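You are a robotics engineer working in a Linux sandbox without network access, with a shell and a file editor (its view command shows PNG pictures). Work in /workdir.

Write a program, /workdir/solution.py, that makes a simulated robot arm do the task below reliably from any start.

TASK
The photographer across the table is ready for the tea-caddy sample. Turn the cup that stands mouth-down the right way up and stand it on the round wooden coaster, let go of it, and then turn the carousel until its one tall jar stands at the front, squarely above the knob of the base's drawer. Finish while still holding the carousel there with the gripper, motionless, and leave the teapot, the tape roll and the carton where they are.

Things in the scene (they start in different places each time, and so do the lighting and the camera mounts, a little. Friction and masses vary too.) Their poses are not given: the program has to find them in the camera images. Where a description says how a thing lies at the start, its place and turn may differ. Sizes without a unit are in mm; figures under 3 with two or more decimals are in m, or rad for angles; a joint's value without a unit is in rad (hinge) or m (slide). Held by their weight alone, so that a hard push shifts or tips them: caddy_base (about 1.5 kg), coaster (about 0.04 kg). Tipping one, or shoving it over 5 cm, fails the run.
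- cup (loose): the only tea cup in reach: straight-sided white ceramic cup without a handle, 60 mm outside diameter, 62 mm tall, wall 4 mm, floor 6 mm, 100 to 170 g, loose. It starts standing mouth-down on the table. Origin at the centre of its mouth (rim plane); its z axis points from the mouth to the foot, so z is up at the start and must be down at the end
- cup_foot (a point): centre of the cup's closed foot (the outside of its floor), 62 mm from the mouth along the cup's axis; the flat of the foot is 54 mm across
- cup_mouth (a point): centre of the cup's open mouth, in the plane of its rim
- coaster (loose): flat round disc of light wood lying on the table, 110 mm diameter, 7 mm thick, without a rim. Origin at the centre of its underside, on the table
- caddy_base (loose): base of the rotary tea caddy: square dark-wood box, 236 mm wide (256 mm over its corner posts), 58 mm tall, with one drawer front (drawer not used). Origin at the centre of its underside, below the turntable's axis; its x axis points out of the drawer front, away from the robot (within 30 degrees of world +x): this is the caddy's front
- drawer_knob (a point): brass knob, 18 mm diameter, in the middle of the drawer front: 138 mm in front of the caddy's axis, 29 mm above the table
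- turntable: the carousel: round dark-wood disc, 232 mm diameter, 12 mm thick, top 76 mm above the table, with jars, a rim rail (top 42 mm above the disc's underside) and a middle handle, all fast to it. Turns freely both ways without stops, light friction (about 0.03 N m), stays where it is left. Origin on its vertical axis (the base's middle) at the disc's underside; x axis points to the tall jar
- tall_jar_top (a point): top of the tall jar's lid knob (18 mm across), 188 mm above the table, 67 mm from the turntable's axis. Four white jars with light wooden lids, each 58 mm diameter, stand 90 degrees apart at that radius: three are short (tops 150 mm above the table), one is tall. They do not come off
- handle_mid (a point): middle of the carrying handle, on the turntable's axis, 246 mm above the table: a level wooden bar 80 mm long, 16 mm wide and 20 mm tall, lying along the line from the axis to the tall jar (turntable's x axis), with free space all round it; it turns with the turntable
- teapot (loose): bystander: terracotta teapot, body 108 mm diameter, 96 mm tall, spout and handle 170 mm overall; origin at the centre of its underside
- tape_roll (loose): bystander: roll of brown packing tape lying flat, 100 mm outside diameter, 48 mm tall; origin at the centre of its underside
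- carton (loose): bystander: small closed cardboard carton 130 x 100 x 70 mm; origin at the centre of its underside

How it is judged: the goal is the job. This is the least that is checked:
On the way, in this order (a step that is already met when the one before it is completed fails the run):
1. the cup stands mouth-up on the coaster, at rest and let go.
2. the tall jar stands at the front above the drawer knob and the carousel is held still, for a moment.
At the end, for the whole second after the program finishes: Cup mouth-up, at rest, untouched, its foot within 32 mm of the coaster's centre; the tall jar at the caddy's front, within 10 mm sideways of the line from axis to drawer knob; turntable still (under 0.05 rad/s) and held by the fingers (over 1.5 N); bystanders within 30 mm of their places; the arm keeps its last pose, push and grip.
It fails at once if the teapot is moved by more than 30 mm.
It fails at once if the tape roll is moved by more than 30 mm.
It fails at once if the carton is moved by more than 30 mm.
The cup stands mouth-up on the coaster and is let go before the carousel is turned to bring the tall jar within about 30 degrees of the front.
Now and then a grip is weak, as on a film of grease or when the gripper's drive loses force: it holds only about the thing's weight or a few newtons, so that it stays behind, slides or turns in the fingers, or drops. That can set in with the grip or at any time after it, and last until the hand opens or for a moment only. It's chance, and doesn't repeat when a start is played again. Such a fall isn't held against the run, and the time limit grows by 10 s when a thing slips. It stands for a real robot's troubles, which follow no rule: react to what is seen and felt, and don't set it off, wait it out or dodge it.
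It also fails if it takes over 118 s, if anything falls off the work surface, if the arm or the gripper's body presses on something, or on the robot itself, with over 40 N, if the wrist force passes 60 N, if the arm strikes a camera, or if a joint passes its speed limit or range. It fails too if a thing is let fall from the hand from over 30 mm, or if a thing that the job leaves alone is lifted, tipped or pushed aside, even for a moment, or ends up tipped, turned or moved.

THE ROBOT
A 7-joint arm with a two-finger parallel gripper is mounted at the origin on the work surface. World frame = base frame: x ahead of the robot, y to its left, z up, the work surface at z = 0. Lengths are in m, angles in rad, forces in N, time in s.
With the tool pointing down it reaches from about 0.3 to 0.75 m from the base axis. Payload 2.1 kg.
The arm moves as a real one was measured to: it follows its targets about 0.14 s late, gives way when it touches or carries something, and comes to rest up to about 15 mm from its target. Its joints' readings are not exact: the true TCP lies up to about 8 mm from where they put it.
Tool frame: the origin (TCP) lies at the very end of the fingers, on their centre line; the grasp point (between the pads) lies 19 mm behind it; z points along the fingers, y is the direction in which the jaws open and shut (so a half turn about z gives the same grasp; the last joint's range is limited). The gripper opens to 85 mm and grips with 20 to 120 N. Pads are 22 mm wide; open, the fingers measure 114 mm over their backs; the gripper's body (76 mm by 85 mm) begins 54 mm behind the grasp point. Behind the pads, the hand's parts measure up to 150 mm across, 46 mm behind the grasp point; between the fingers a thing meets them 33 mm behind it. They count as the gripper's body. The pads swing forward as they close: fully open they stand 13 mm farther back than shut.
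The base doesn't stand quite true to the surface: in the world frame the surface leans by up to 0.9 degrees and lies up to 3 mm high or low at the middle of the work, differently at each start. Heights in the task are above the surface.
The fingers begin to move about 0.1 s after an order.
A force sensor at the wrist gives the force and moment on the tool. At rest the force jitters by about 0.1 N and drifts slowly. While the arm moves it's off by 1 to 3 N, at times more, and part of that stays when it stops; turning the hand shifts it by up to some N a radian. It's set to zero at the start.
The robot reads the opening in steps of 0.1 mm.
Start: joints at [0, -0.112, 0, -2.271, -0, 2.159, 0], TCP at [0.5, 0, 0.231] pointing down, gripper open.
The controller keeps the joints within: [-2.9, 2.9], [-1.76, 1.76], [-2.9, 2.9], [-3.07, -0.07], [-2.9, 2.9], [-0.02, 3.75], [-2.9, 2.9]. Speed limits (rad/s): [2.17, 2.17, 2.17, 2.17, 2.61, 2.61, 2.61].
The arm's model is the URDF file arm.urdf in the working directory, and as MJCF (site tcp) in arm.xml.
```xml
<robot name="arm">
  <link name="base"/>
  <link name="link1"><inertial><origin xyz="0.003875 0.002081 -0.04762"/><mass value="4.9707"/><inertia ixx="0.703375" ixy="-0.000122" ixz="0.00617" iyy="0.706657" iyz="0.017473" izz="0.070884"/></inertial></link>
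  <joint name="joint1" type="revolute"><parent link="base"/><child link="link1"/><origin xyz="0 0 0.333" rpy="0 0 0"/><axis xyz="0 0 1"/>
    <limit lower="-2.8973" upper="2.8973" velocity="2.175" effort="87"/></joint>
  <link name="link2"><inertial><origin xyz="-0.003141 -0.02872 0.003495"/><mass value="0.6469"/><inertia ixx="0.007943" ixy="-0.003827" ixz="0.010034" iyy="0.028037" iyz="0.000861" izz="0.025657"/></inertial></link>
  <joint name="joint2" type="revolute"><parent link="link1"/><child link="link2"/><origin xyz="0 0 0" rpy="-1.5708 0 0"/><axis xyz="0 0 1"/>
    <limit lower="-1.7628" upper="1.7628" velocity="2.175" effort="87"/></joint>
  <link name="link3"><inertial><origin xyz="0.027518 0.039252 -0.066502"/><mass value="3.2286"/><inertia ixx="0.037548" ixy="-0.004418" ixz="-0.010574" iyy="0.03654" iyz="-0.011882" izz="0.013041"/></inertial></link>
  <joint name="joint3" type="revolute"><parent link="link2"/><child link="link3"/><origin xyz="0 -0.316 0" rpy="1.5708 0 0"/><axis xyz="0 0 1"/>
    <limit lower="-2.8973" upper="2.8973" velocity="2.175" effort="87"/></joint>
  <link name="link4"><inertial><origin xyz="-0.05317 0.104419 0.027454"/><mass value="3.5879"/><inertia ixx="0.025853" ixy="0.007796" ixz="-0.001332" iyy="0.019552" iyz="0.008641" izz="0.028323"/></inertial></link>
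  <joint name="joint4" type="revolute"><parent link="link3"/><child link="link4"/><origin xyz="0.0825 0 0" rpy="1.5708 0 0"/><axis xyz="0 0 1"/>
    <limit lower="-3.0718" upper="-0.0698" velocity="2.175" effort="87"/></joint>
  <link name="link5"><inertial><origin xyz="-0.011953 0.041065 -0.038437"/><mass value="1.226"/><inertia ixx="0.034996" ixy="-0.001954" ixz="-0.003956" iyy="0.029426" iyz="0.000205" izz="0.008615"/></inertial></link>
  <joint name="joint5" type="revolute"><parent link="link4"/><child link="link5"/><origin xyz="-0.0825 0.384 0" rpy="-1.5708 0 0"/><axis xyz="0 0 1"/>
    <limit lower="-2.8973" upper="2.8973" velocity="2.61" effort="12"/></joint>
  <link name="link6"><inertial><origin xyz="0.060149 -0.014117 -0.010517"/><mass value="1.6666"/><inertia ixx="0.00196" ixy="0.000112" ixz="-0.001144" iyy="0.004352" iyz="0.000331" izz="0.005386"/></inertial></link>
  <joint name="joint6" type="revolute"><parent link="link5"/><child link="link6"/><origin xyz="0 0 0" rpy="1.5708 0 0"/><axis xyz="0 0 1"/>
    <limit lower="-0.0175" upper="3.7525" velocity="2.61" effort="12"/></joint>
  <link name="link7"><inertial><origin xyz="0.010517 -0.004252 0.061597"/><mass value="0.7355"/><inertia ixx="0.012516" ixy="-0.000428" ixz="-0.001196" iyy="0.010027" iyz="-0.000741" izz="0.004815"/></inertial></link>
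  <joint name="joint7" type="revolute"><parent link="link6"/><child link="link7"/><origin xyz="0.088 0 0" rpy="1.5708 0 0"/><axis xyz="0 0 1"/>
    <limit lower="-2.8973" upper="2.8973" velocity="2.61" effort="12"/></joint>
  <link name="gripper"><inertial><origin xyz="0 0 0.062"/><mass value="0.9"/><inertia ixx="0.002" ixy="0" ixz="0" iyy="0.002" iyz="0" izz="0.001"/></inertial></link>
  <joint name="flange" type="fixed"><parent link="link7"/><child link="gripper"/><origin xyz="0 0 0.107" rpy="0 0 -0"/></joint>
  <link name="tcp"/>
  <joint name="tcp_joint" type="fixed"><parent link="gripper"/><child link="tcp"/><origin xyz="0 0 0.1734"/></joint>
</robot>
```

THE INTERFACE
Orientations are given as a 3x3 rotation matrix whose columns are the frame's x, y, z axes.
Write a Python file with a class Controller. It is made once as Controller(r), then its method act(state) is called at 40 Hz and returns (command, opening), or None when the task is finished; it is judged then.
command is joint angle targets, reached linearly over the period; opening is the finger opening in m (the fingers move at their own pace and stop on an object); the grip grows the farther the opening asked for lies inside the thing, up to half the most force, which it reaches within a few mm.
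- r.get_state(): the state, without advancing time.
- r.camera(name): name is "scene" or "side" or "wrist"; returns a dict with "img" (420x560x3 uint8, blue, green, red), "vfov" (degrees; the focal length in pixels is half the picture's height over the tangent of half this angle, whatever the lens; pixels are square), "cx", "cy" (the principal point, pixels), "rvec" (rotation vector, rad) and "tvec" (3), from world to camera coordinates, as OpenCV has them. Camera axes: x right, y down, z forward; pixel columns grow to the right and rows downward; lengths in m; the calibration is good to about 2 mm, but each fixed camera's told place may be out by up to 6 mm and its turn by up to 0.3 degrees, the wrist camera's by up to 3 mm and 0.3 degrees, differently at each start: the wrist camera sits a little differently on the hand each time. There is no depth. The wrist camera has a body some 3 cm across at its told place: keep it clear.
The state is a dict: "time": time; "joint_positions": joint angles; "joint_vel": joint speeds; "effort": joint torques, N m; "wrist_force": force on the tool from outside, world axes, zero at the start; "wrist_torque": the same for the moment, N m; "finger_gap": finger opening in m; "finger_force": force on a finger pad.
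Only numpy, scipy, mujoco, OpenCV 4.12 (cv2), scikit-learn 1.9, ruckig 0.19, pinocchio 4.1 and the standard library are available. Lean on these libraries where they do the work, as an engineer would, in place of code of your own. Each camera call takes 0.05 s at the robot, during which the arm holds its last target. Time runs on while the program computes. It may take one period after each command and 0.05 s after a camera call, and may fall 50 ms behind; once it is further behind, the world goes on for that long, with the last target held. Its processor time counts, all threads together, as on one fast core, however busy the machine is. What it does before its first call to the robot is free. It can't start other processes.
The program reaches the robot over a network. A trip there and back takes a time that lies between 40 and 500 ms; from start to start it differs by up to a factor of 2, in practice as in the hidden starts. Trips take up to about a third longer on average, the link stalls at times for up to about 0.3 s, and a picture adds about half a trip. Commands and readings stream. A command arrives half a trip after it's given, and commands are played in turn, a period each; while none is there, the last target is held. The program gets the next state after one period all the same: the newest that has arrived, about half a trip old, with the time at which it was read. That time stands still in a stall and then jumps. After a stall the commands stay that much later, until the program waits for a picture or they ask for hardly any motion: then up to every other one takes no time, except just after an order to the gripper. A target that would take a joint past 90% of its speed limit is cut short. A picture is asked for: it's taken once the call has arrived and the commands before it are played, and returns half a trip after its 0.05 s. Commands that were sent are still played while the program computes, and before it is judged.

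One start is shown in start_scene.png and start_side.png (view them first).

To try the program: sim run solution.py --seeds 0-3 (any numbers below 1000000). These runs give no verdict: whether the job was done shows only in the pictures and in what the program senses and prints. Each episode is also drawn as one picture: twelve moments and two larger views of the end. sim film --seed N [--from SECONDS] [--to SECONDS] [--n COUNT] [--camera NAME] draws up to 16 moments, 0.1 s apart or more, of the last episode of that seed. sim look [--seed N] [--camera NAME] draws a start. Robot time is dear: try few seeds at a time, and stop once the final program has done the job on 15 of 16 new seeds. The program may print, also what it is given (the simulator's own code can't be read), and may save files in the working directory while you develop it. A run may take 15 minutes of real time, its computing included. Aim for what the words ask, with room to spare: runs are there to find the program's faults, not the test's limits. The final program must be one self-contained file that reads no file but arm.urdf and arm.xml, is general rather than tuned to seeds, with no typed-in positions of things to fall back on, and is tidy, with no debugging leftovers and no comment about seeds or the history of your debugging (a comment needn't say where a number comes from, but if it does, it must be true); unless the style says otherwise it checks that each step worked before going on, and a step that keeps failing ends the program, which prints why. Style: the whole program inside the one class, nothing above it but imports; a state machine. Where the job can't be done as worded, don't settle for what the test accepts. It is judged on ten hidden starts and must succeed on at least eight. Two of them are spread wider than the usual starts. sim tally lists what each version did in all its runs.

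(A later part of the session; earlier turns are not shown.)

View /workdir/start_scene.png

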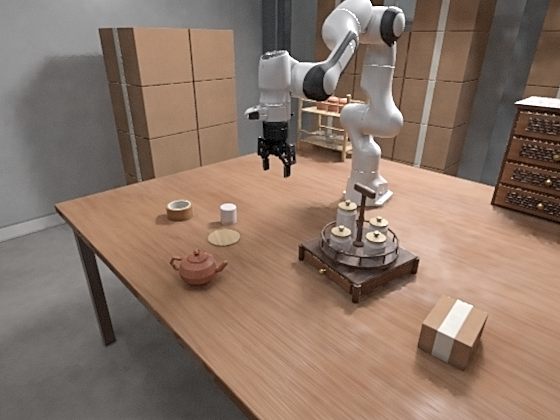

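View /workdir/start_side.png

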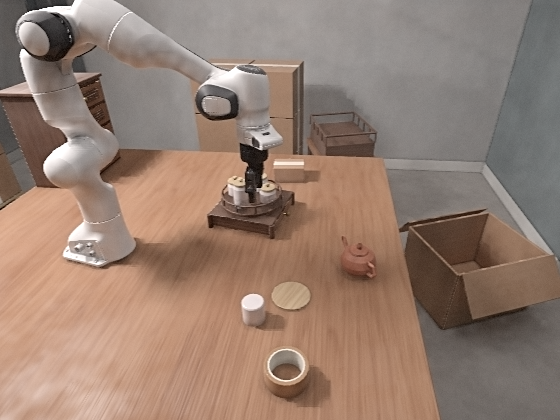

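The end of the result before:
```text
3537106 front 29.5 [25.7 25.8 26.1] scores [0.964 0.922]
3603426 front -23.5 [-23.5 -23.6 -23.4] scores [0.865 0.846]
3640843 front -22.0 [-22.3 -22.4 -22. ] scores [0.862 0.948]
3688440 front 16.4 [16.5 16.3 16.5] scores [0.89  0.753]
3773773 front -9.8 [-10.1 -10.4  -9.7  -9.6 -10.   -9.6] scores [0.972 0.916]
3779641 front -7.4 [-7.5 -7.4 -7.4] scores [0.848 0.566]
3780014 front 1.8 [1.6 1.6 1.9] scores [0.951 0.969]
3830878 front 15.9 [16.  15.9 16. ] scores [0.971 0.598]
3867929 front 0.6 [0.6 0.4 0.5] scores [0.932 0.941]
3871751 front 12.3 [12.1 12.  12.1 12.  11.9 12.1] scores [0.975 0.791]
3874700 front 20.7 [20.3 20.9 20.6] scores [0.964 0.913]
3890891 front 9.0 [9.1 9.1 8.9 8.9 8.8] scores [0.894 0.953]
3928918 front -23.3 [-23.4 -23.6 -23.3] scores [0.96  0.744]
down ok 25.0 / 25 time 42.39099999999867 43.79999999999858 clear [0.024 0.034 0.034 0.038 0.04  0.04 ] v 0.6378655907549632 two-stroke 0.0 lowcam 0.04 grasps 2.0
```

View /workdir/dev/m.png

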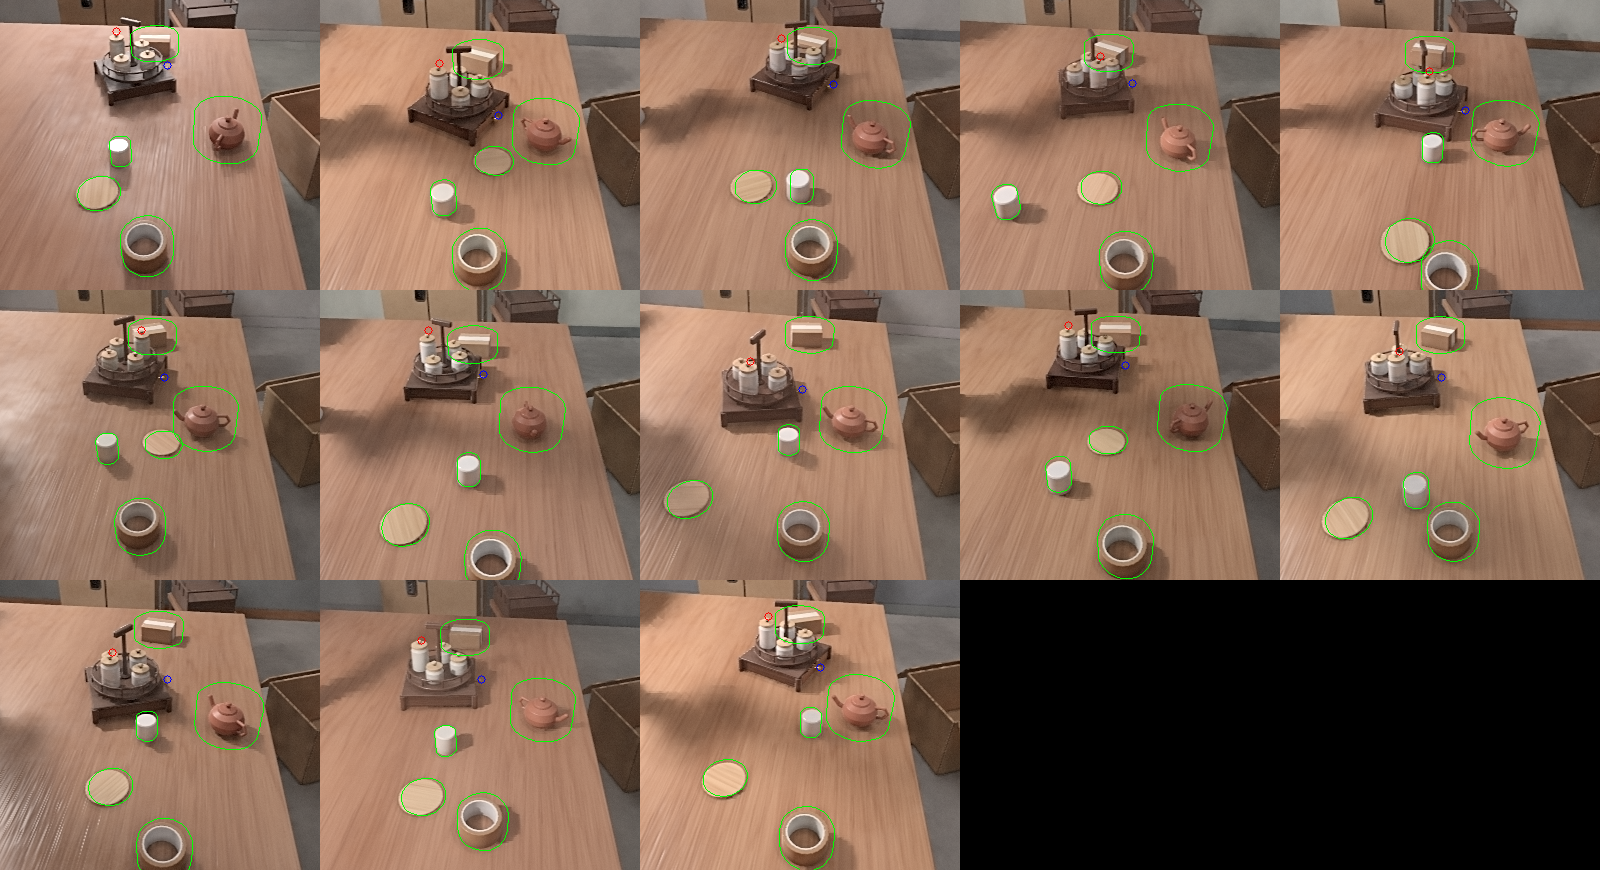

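```bash
cd /workdir; sim run solution.py --seeds 1000-1007 | tee dev/final_a.txt
cat > dev/ends.py <<'E'
import sys,re,cv2,numpy as np
ims=[]
for seed,f in re.findall(r'seed (\d+) drawn, picture: (\S+)',open(sys.argv[1]).read()):
    im=cv2.imread(f)[675:]; im=np.hstack([im[:,60:520],im[90:,700:1100].copy() if 0 else cv2.resize(im[130:430,720:1100],(570,450),interpolation=cv2.INTER_CUBIC)]); cv2.putText(im,seed,(5,25),0,.8,(0,255,255),2); ims.append(im)
ims+=[ims[0]*0]*(len(ims)%2); cv2.imwrite('dev/m.png',np.vstack([np.hstack(ims[i:i+2]) for i in range(0,len(ims),2)]))
E
python dev/ends.py dev/final_a.txt
```

View /workdir/dev/m.png

```text
seed 1000: ran (49.73 s, 0.56 s of it while the program computed)
  peaks (forces smoothed over 0.04 s; joint_speed as a share of its limit): {'wrist_N': 6.8, 'joint_speed': 0.73}
  printed:
    48.2 s: done, the tall jar is 0.2 degrees from the front
seed 1001: ran (49.48 s, 0.61 s of it while the program computed)
  peaks (forces smoothed over 0.04 s; joint_speed as a share of its limit): {'wrist_N': 6.78, 'joint_speed': 0.64}
  printed:
    48.0 s: done, the tall jar is 0.1 degrees from the front
seed 1002: ran (50.41 s, 0.62 s of it while the program computed)
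  peaks (forces smoothed over 0.04 s; joint_speed as a share of its limit): {'wrist_N': 7.01, 'joint_speed': 0.71}
  printed:
    48.9 s: done, the tall jar is 0.2 degrees from the front
seed 1003: ran (48.51 s, 0.54 s of it while the program computed)
  peaks (forces smoothed over 0.04 s; joint_speed as a share of its limit): {'wrist_N': 8.16, 'joint_speed': 0.66}
  printed:
    47.0 s: done, the tall jar is 0.6 degrees from the front
seed 1004: ran (68.41 s, 0.59 s of it while the program computed)
  peaks (forces smoothed over 0.04 s; joint_speed as a share of its limit): {'wrist_N': 8.18, 'joint_speed': 0.7}
  printed:
    29.1 s, grasp_cup: no firm grip on the cup
    66.9 s: done, the tall jar is 0.4 degrees from the front
seed 1005: ran (49.4 s, 0.63 s of it while the program computed)
  peaks (forces smoothed over 0.04 s; joint_speed as a share of its limit): {'wrist_N': 8.72, 'joint_speed': 0.66}
  printed:
    47.9 s: done, the tall jar is 0.7 degrees from the front
seed 1006: ran (50.53 s, 0.55 s of it while the program computed)
  peaks (forces smoothed over 0.04 s; joint_speed as a share of its limit): {'wrist_N': 7.47, 'joint_speed': 0.62}
  printed:
    49.0 s: done, the tall jar is 0.8 degrees from the front
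seed 1007: ran (50.27 s, 0.62 s of it while the program computed)
  peaks (forces smoothed over 0.04 s; joint_speed as a share of its limit): {'wrist_N': 6.92, 'joint_speed': 0.64}
  printed:
    48.8 s: done, the tall jar is 0.8 degrees from the front
seed 1000 drawn, picture: /workdir/pics/film_44_1000.png
seed 1001 drawn, picture: /workdir/pics/film_44_1001.png
seed 1002 drawn, picture: /workdir/pics/film_44_1002.png
seed 1003 drawn, picture: /workdir/pics/film_44_1003.png
seed 1004 drawn, picture: /workdir/pics/film_44_1004.png
seed 1005 drawn, picture: /workdir/pics/film_44_1005.png
seed 1006 drawn, picture: /workdir/pics/film_44_1006.png
seed 1007 drawn, picture: /workdir/pics/film_44_1007.png
8 run
```

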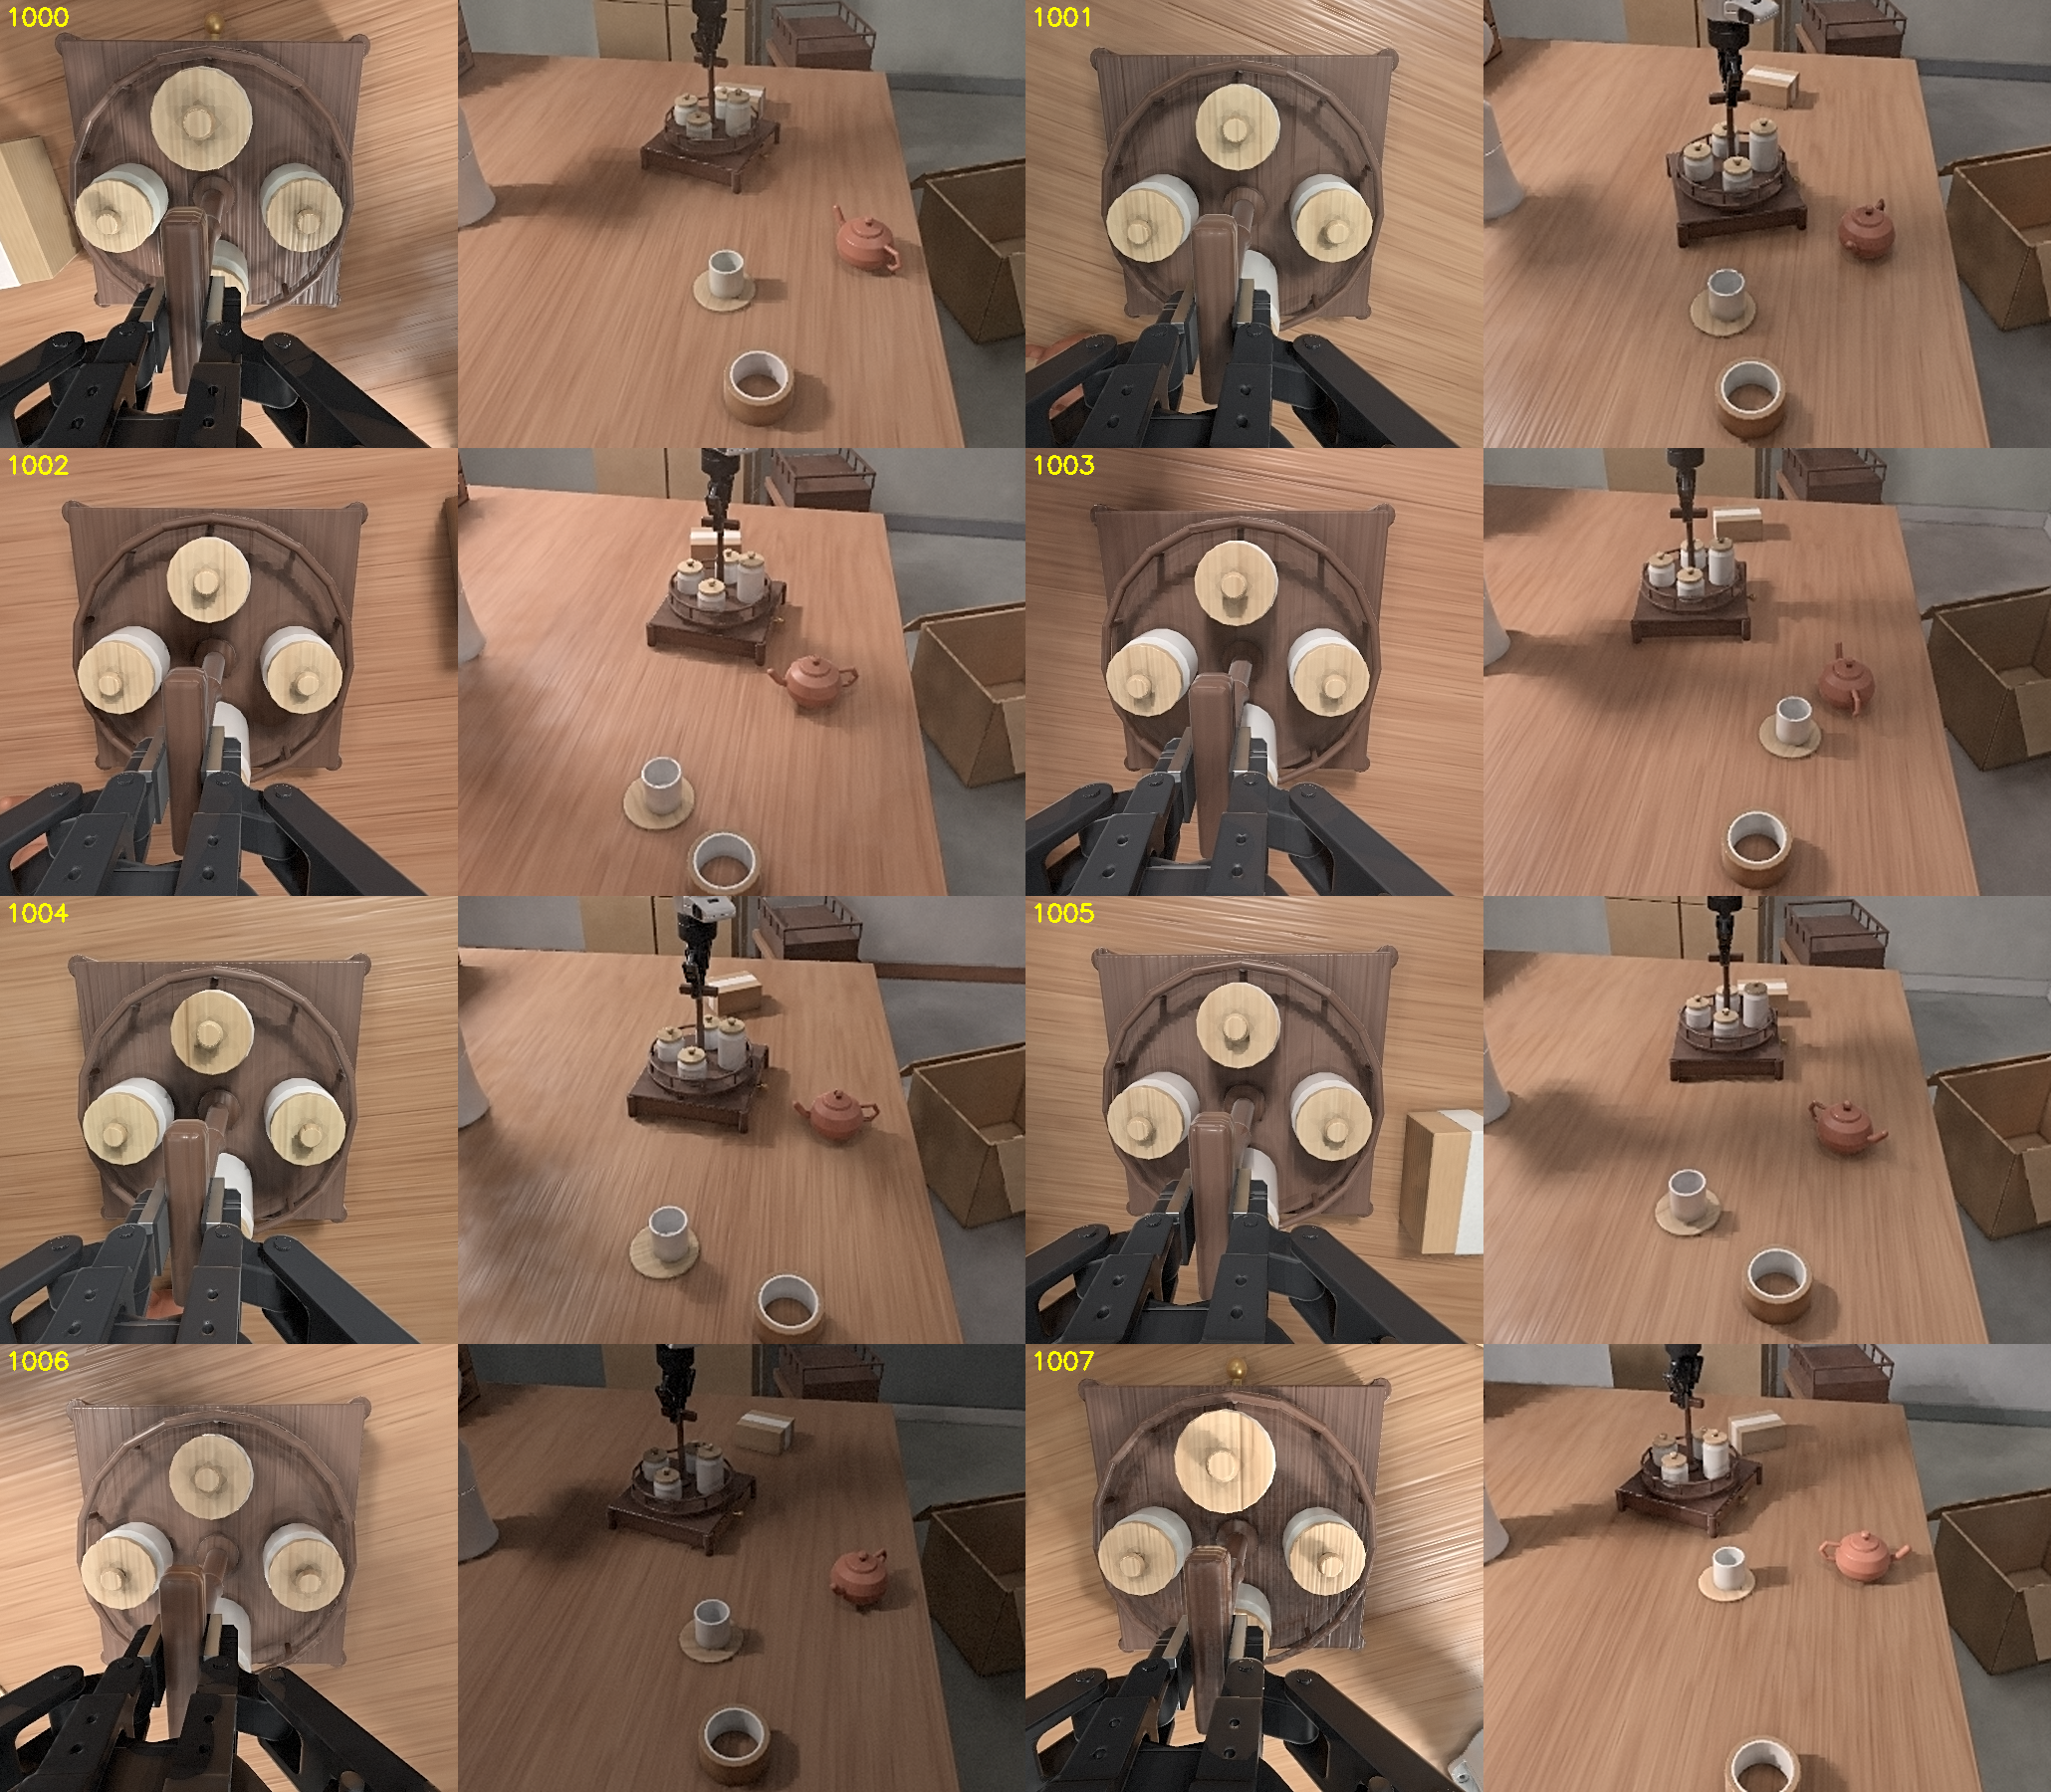

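```bash
cd /workdir; sim run solution.py --seeds 1008-1015 | tee dev/final_b.txt | grep -v drawn; python dev/ends.py dev/final_b.txt; cp "$(sim film --seed 1004 --from 22 --to 35 --n 12 --camera wrist | sed 's/picture: //')" dev/f1004.png; sim tally | tail -3
```

View /workdir/dev/m.png

View /workdir/dev/f1004.png

```text
seed 1008: ran (60.32 s, 0.62 s of it while the program computed)
  peaks (forces smoothed over 0.04 s; joint_speed as a share of its limit): {'wrist_N': 8.02, 'joint_speed': 0.64}
  printed:
    28.4 s, carry_cup: the grip is weak, so the cup goes back down
    58.7 s: done, the tall jar is 0.5 degrees from the front
seed 1009: ran (53.34 s, 0.64 s of it while the program computed)
  peaks (forces smoothed over 0.04 s; joint_speed as a share of its limit): {'wrist_N': 7.62, 'joint_speed': 0.68}
  printed:
    51.8 s: done, the tall jar is 0.4 degrees from the front
seed 1010: ran (53.31 s, 0.66 s of it while the program computed)
  peaks (forces smoothed over 0.04 s; joint_speed as a share of its limit): {'wrist_N': 6.65, 'joint_speed': 0.66}
  printed:
    51.8 s: done, the tall jar is 0.0 degrees from the front
seed 1011: ran (49.46 s, 0.53 s of it while the program computed)
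  peaks (forces smoothed over 0.04 s; joint_speed as a share of its limit): {'wrist_N': 6.63, 'joint_speed': 0.63}
  printed:
    48.0 s: done, the tall jar is 0.4 degrees from the front
seed 1012: ran (62.47 s, 0.62 s of it while the program computed)
  peaks (forces smoothed over 0.04 s; joint_speed as a share of its limit): {'wrist_N': 8.76, 'joint_speed': 0.63}
  printed:
    60.9 s: done, the tall jar is 0.3 degrees from the front
seed 1013: ran (51.35 s, 0.58 s of it while the program computed)
  peaks (forces smoothed over 0.04 s; joint_speed as a share of its limit): {'wrist_N': 7.8, 'joint_speed': 0.71}
  printed:
    49.8 s: done, the tall jar is 0.4 degrees from the front
seed 1014: ran (59.66 s, 0.57 s of it while the program computed)
  peaks (forces smoothed over 0.04 s; joint_speed as a share of its limit): {'wrist_N': 7.85, 'joint_speed': 0.64}
  printed:
    58.2 s: done, the tall jar is 0.0 degrees from the front
seed 1015: ran (54.03 s, 0.59 s of it while the program computed)
  peaks (forces smoothed over 0.04 s; joint_speed as a share of its limit): {'wrist_N': 7.8, 'joint_speed': 0.64}
  printed:
    52.4 s: done, the tall jar is 0.2 degrees from the front
8 run
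version 8, dev/trial.py: 2 runs, on seeds 24-25; peak wrist force 6 N, highest fall 0 mm, largest shift of a thing to be left alone 0 mm
version 9, dev/trial.py: 2 runs, on seeds 26-27; peak wrist force 10 N, highest fall 0 mm, largest shift of a thing to be left alone 0 mm
version 10, solution.py as it stands: 16 runs, on seeds 1000-1015; peak wrist force 9 N, highest fall 0 mm, largest shift of a thing to be left alone 0 mm
```

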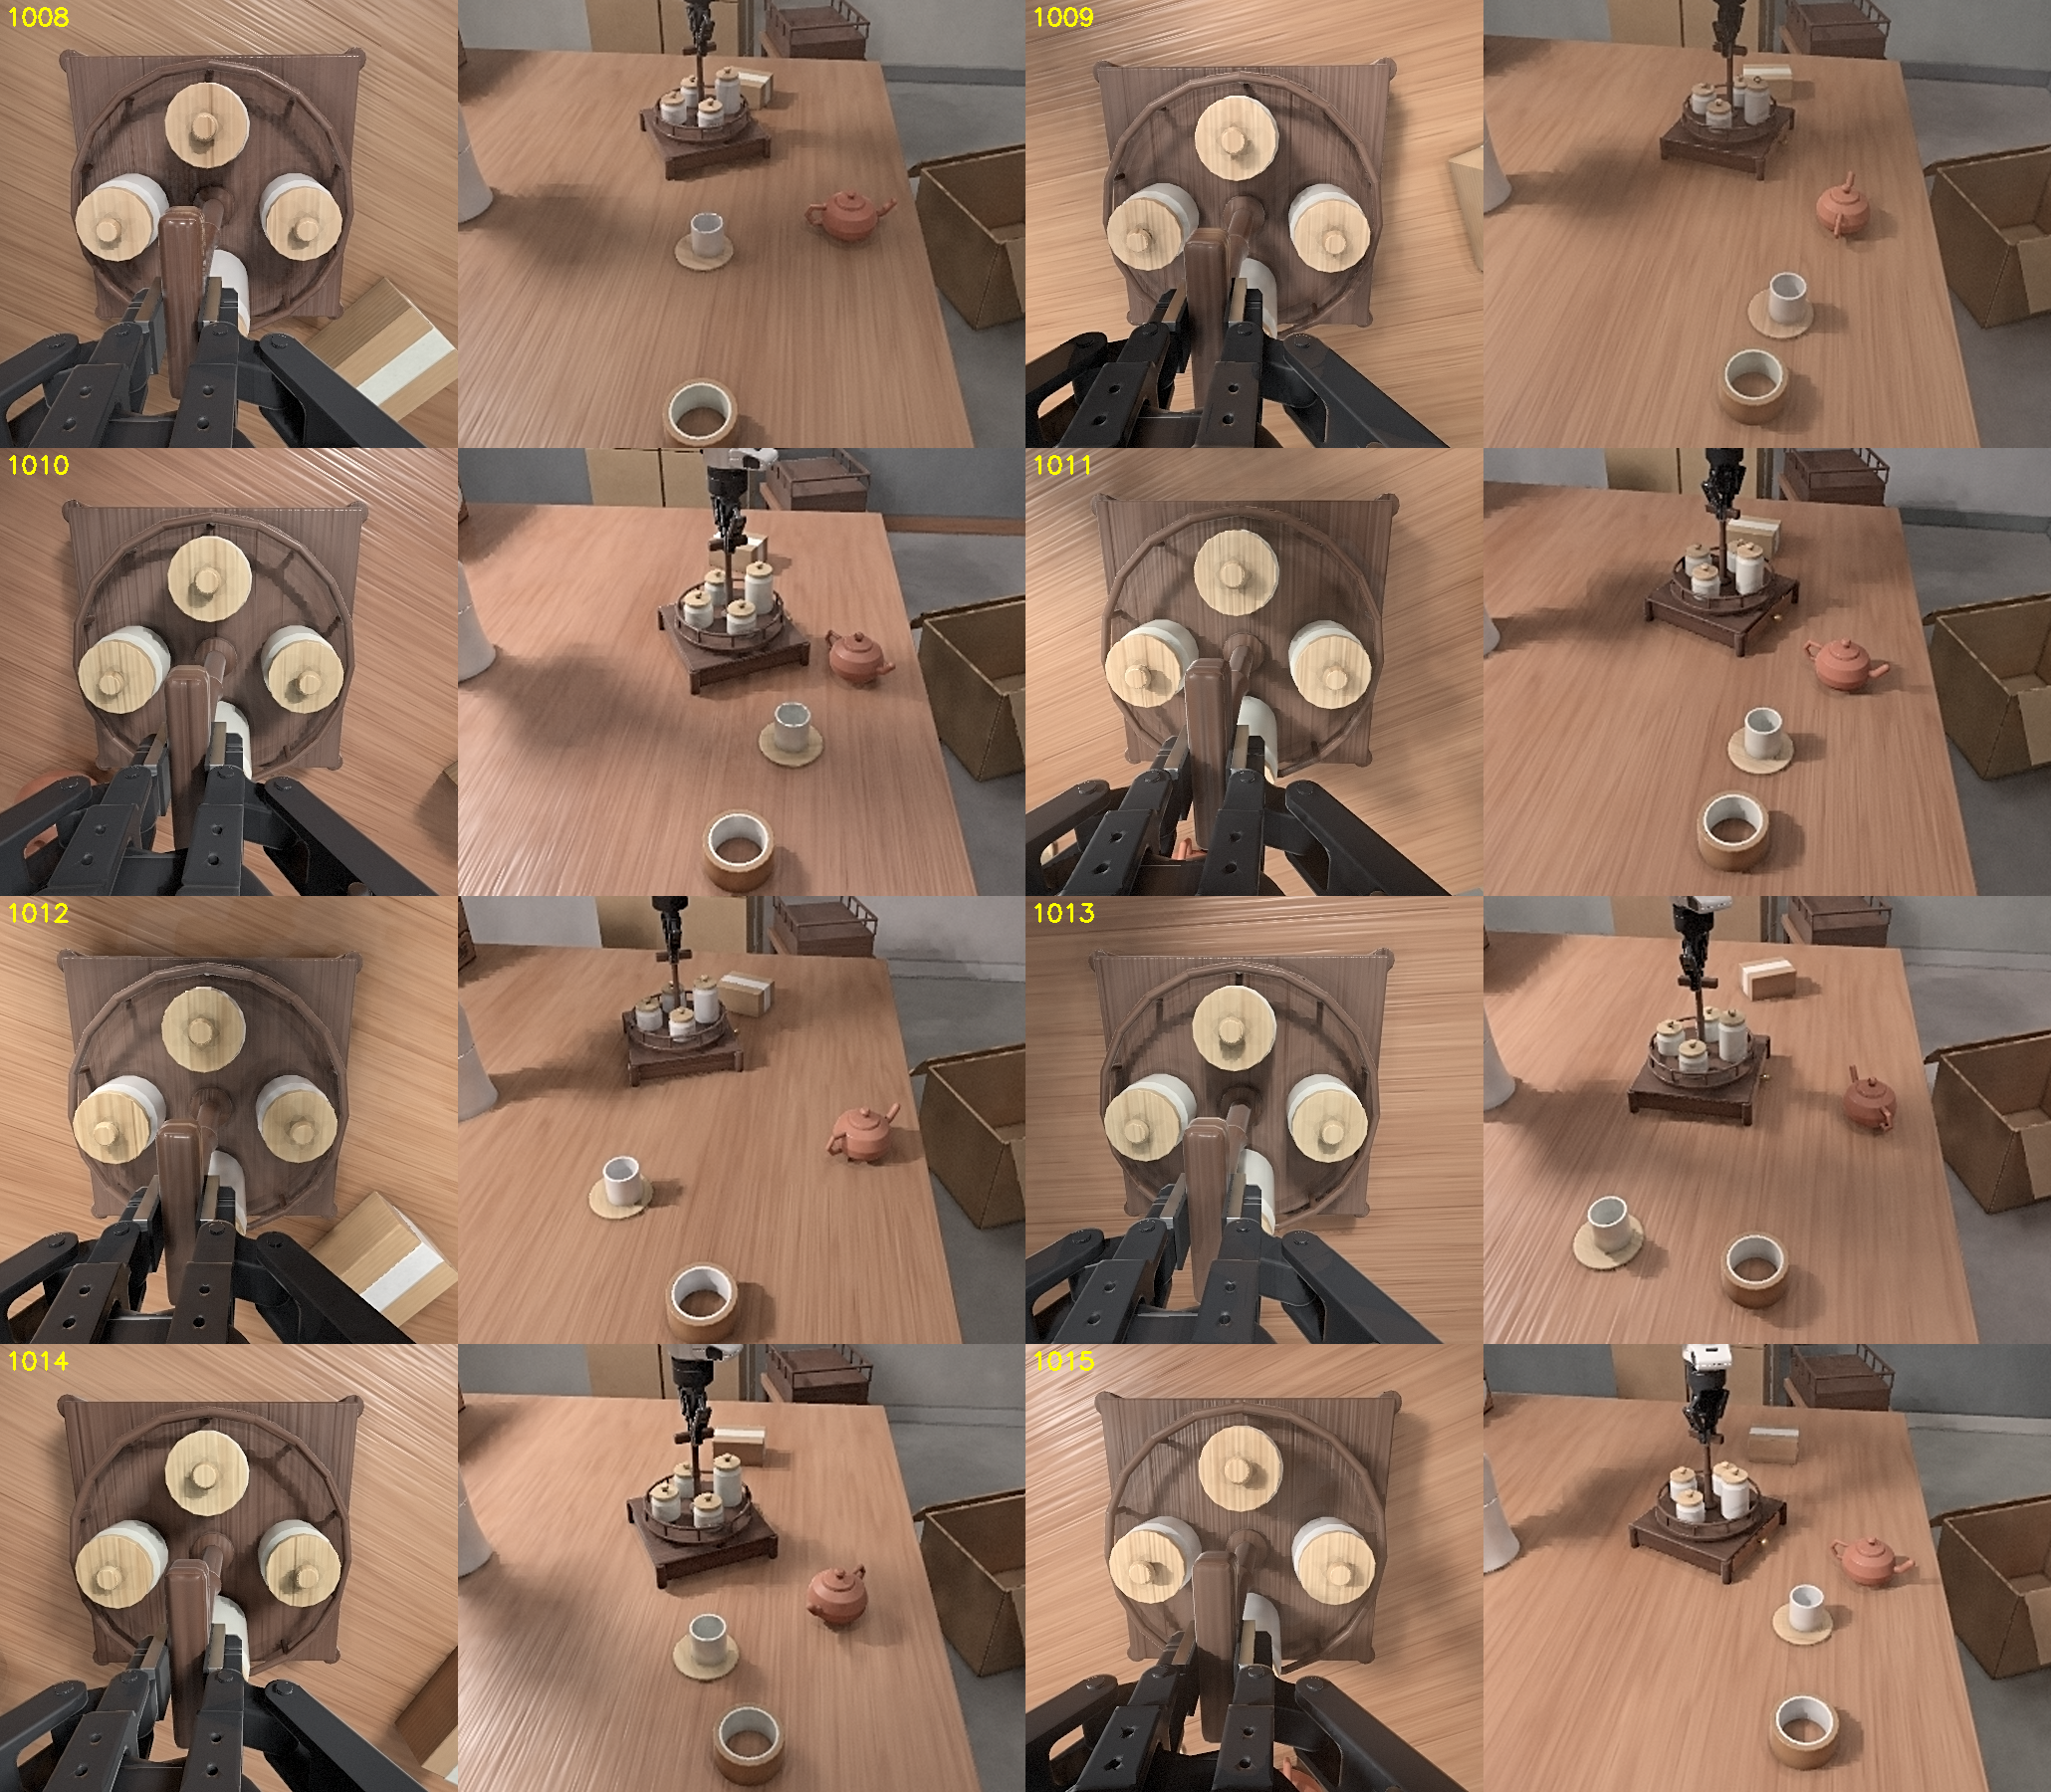

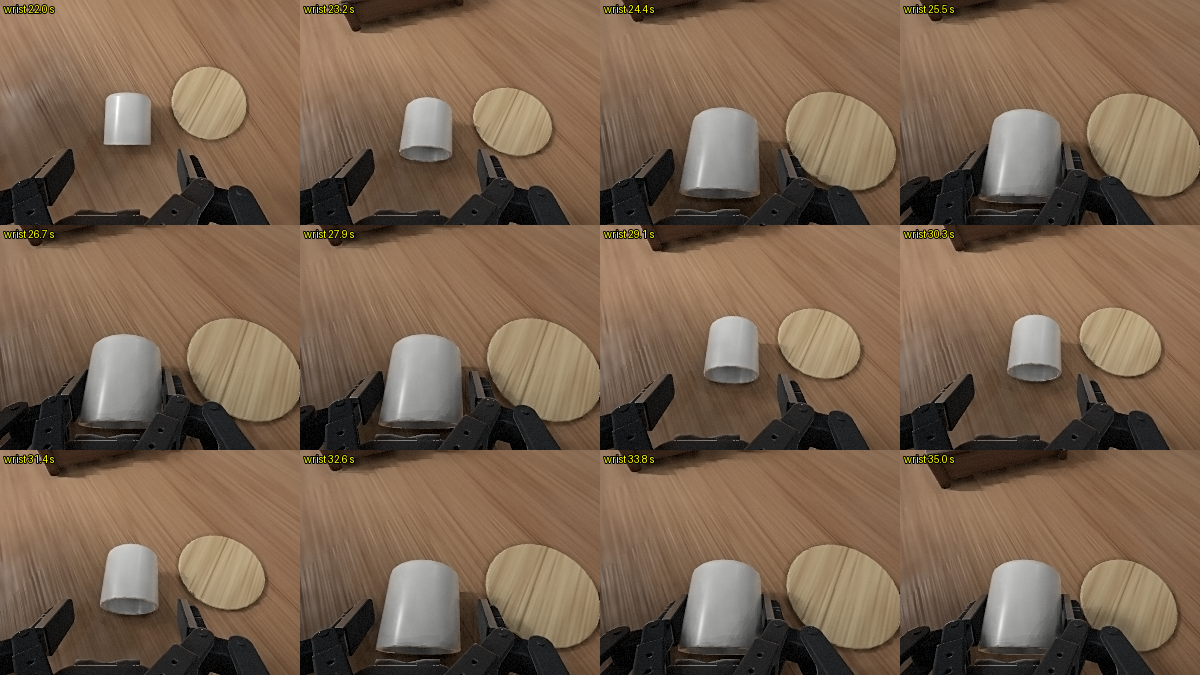

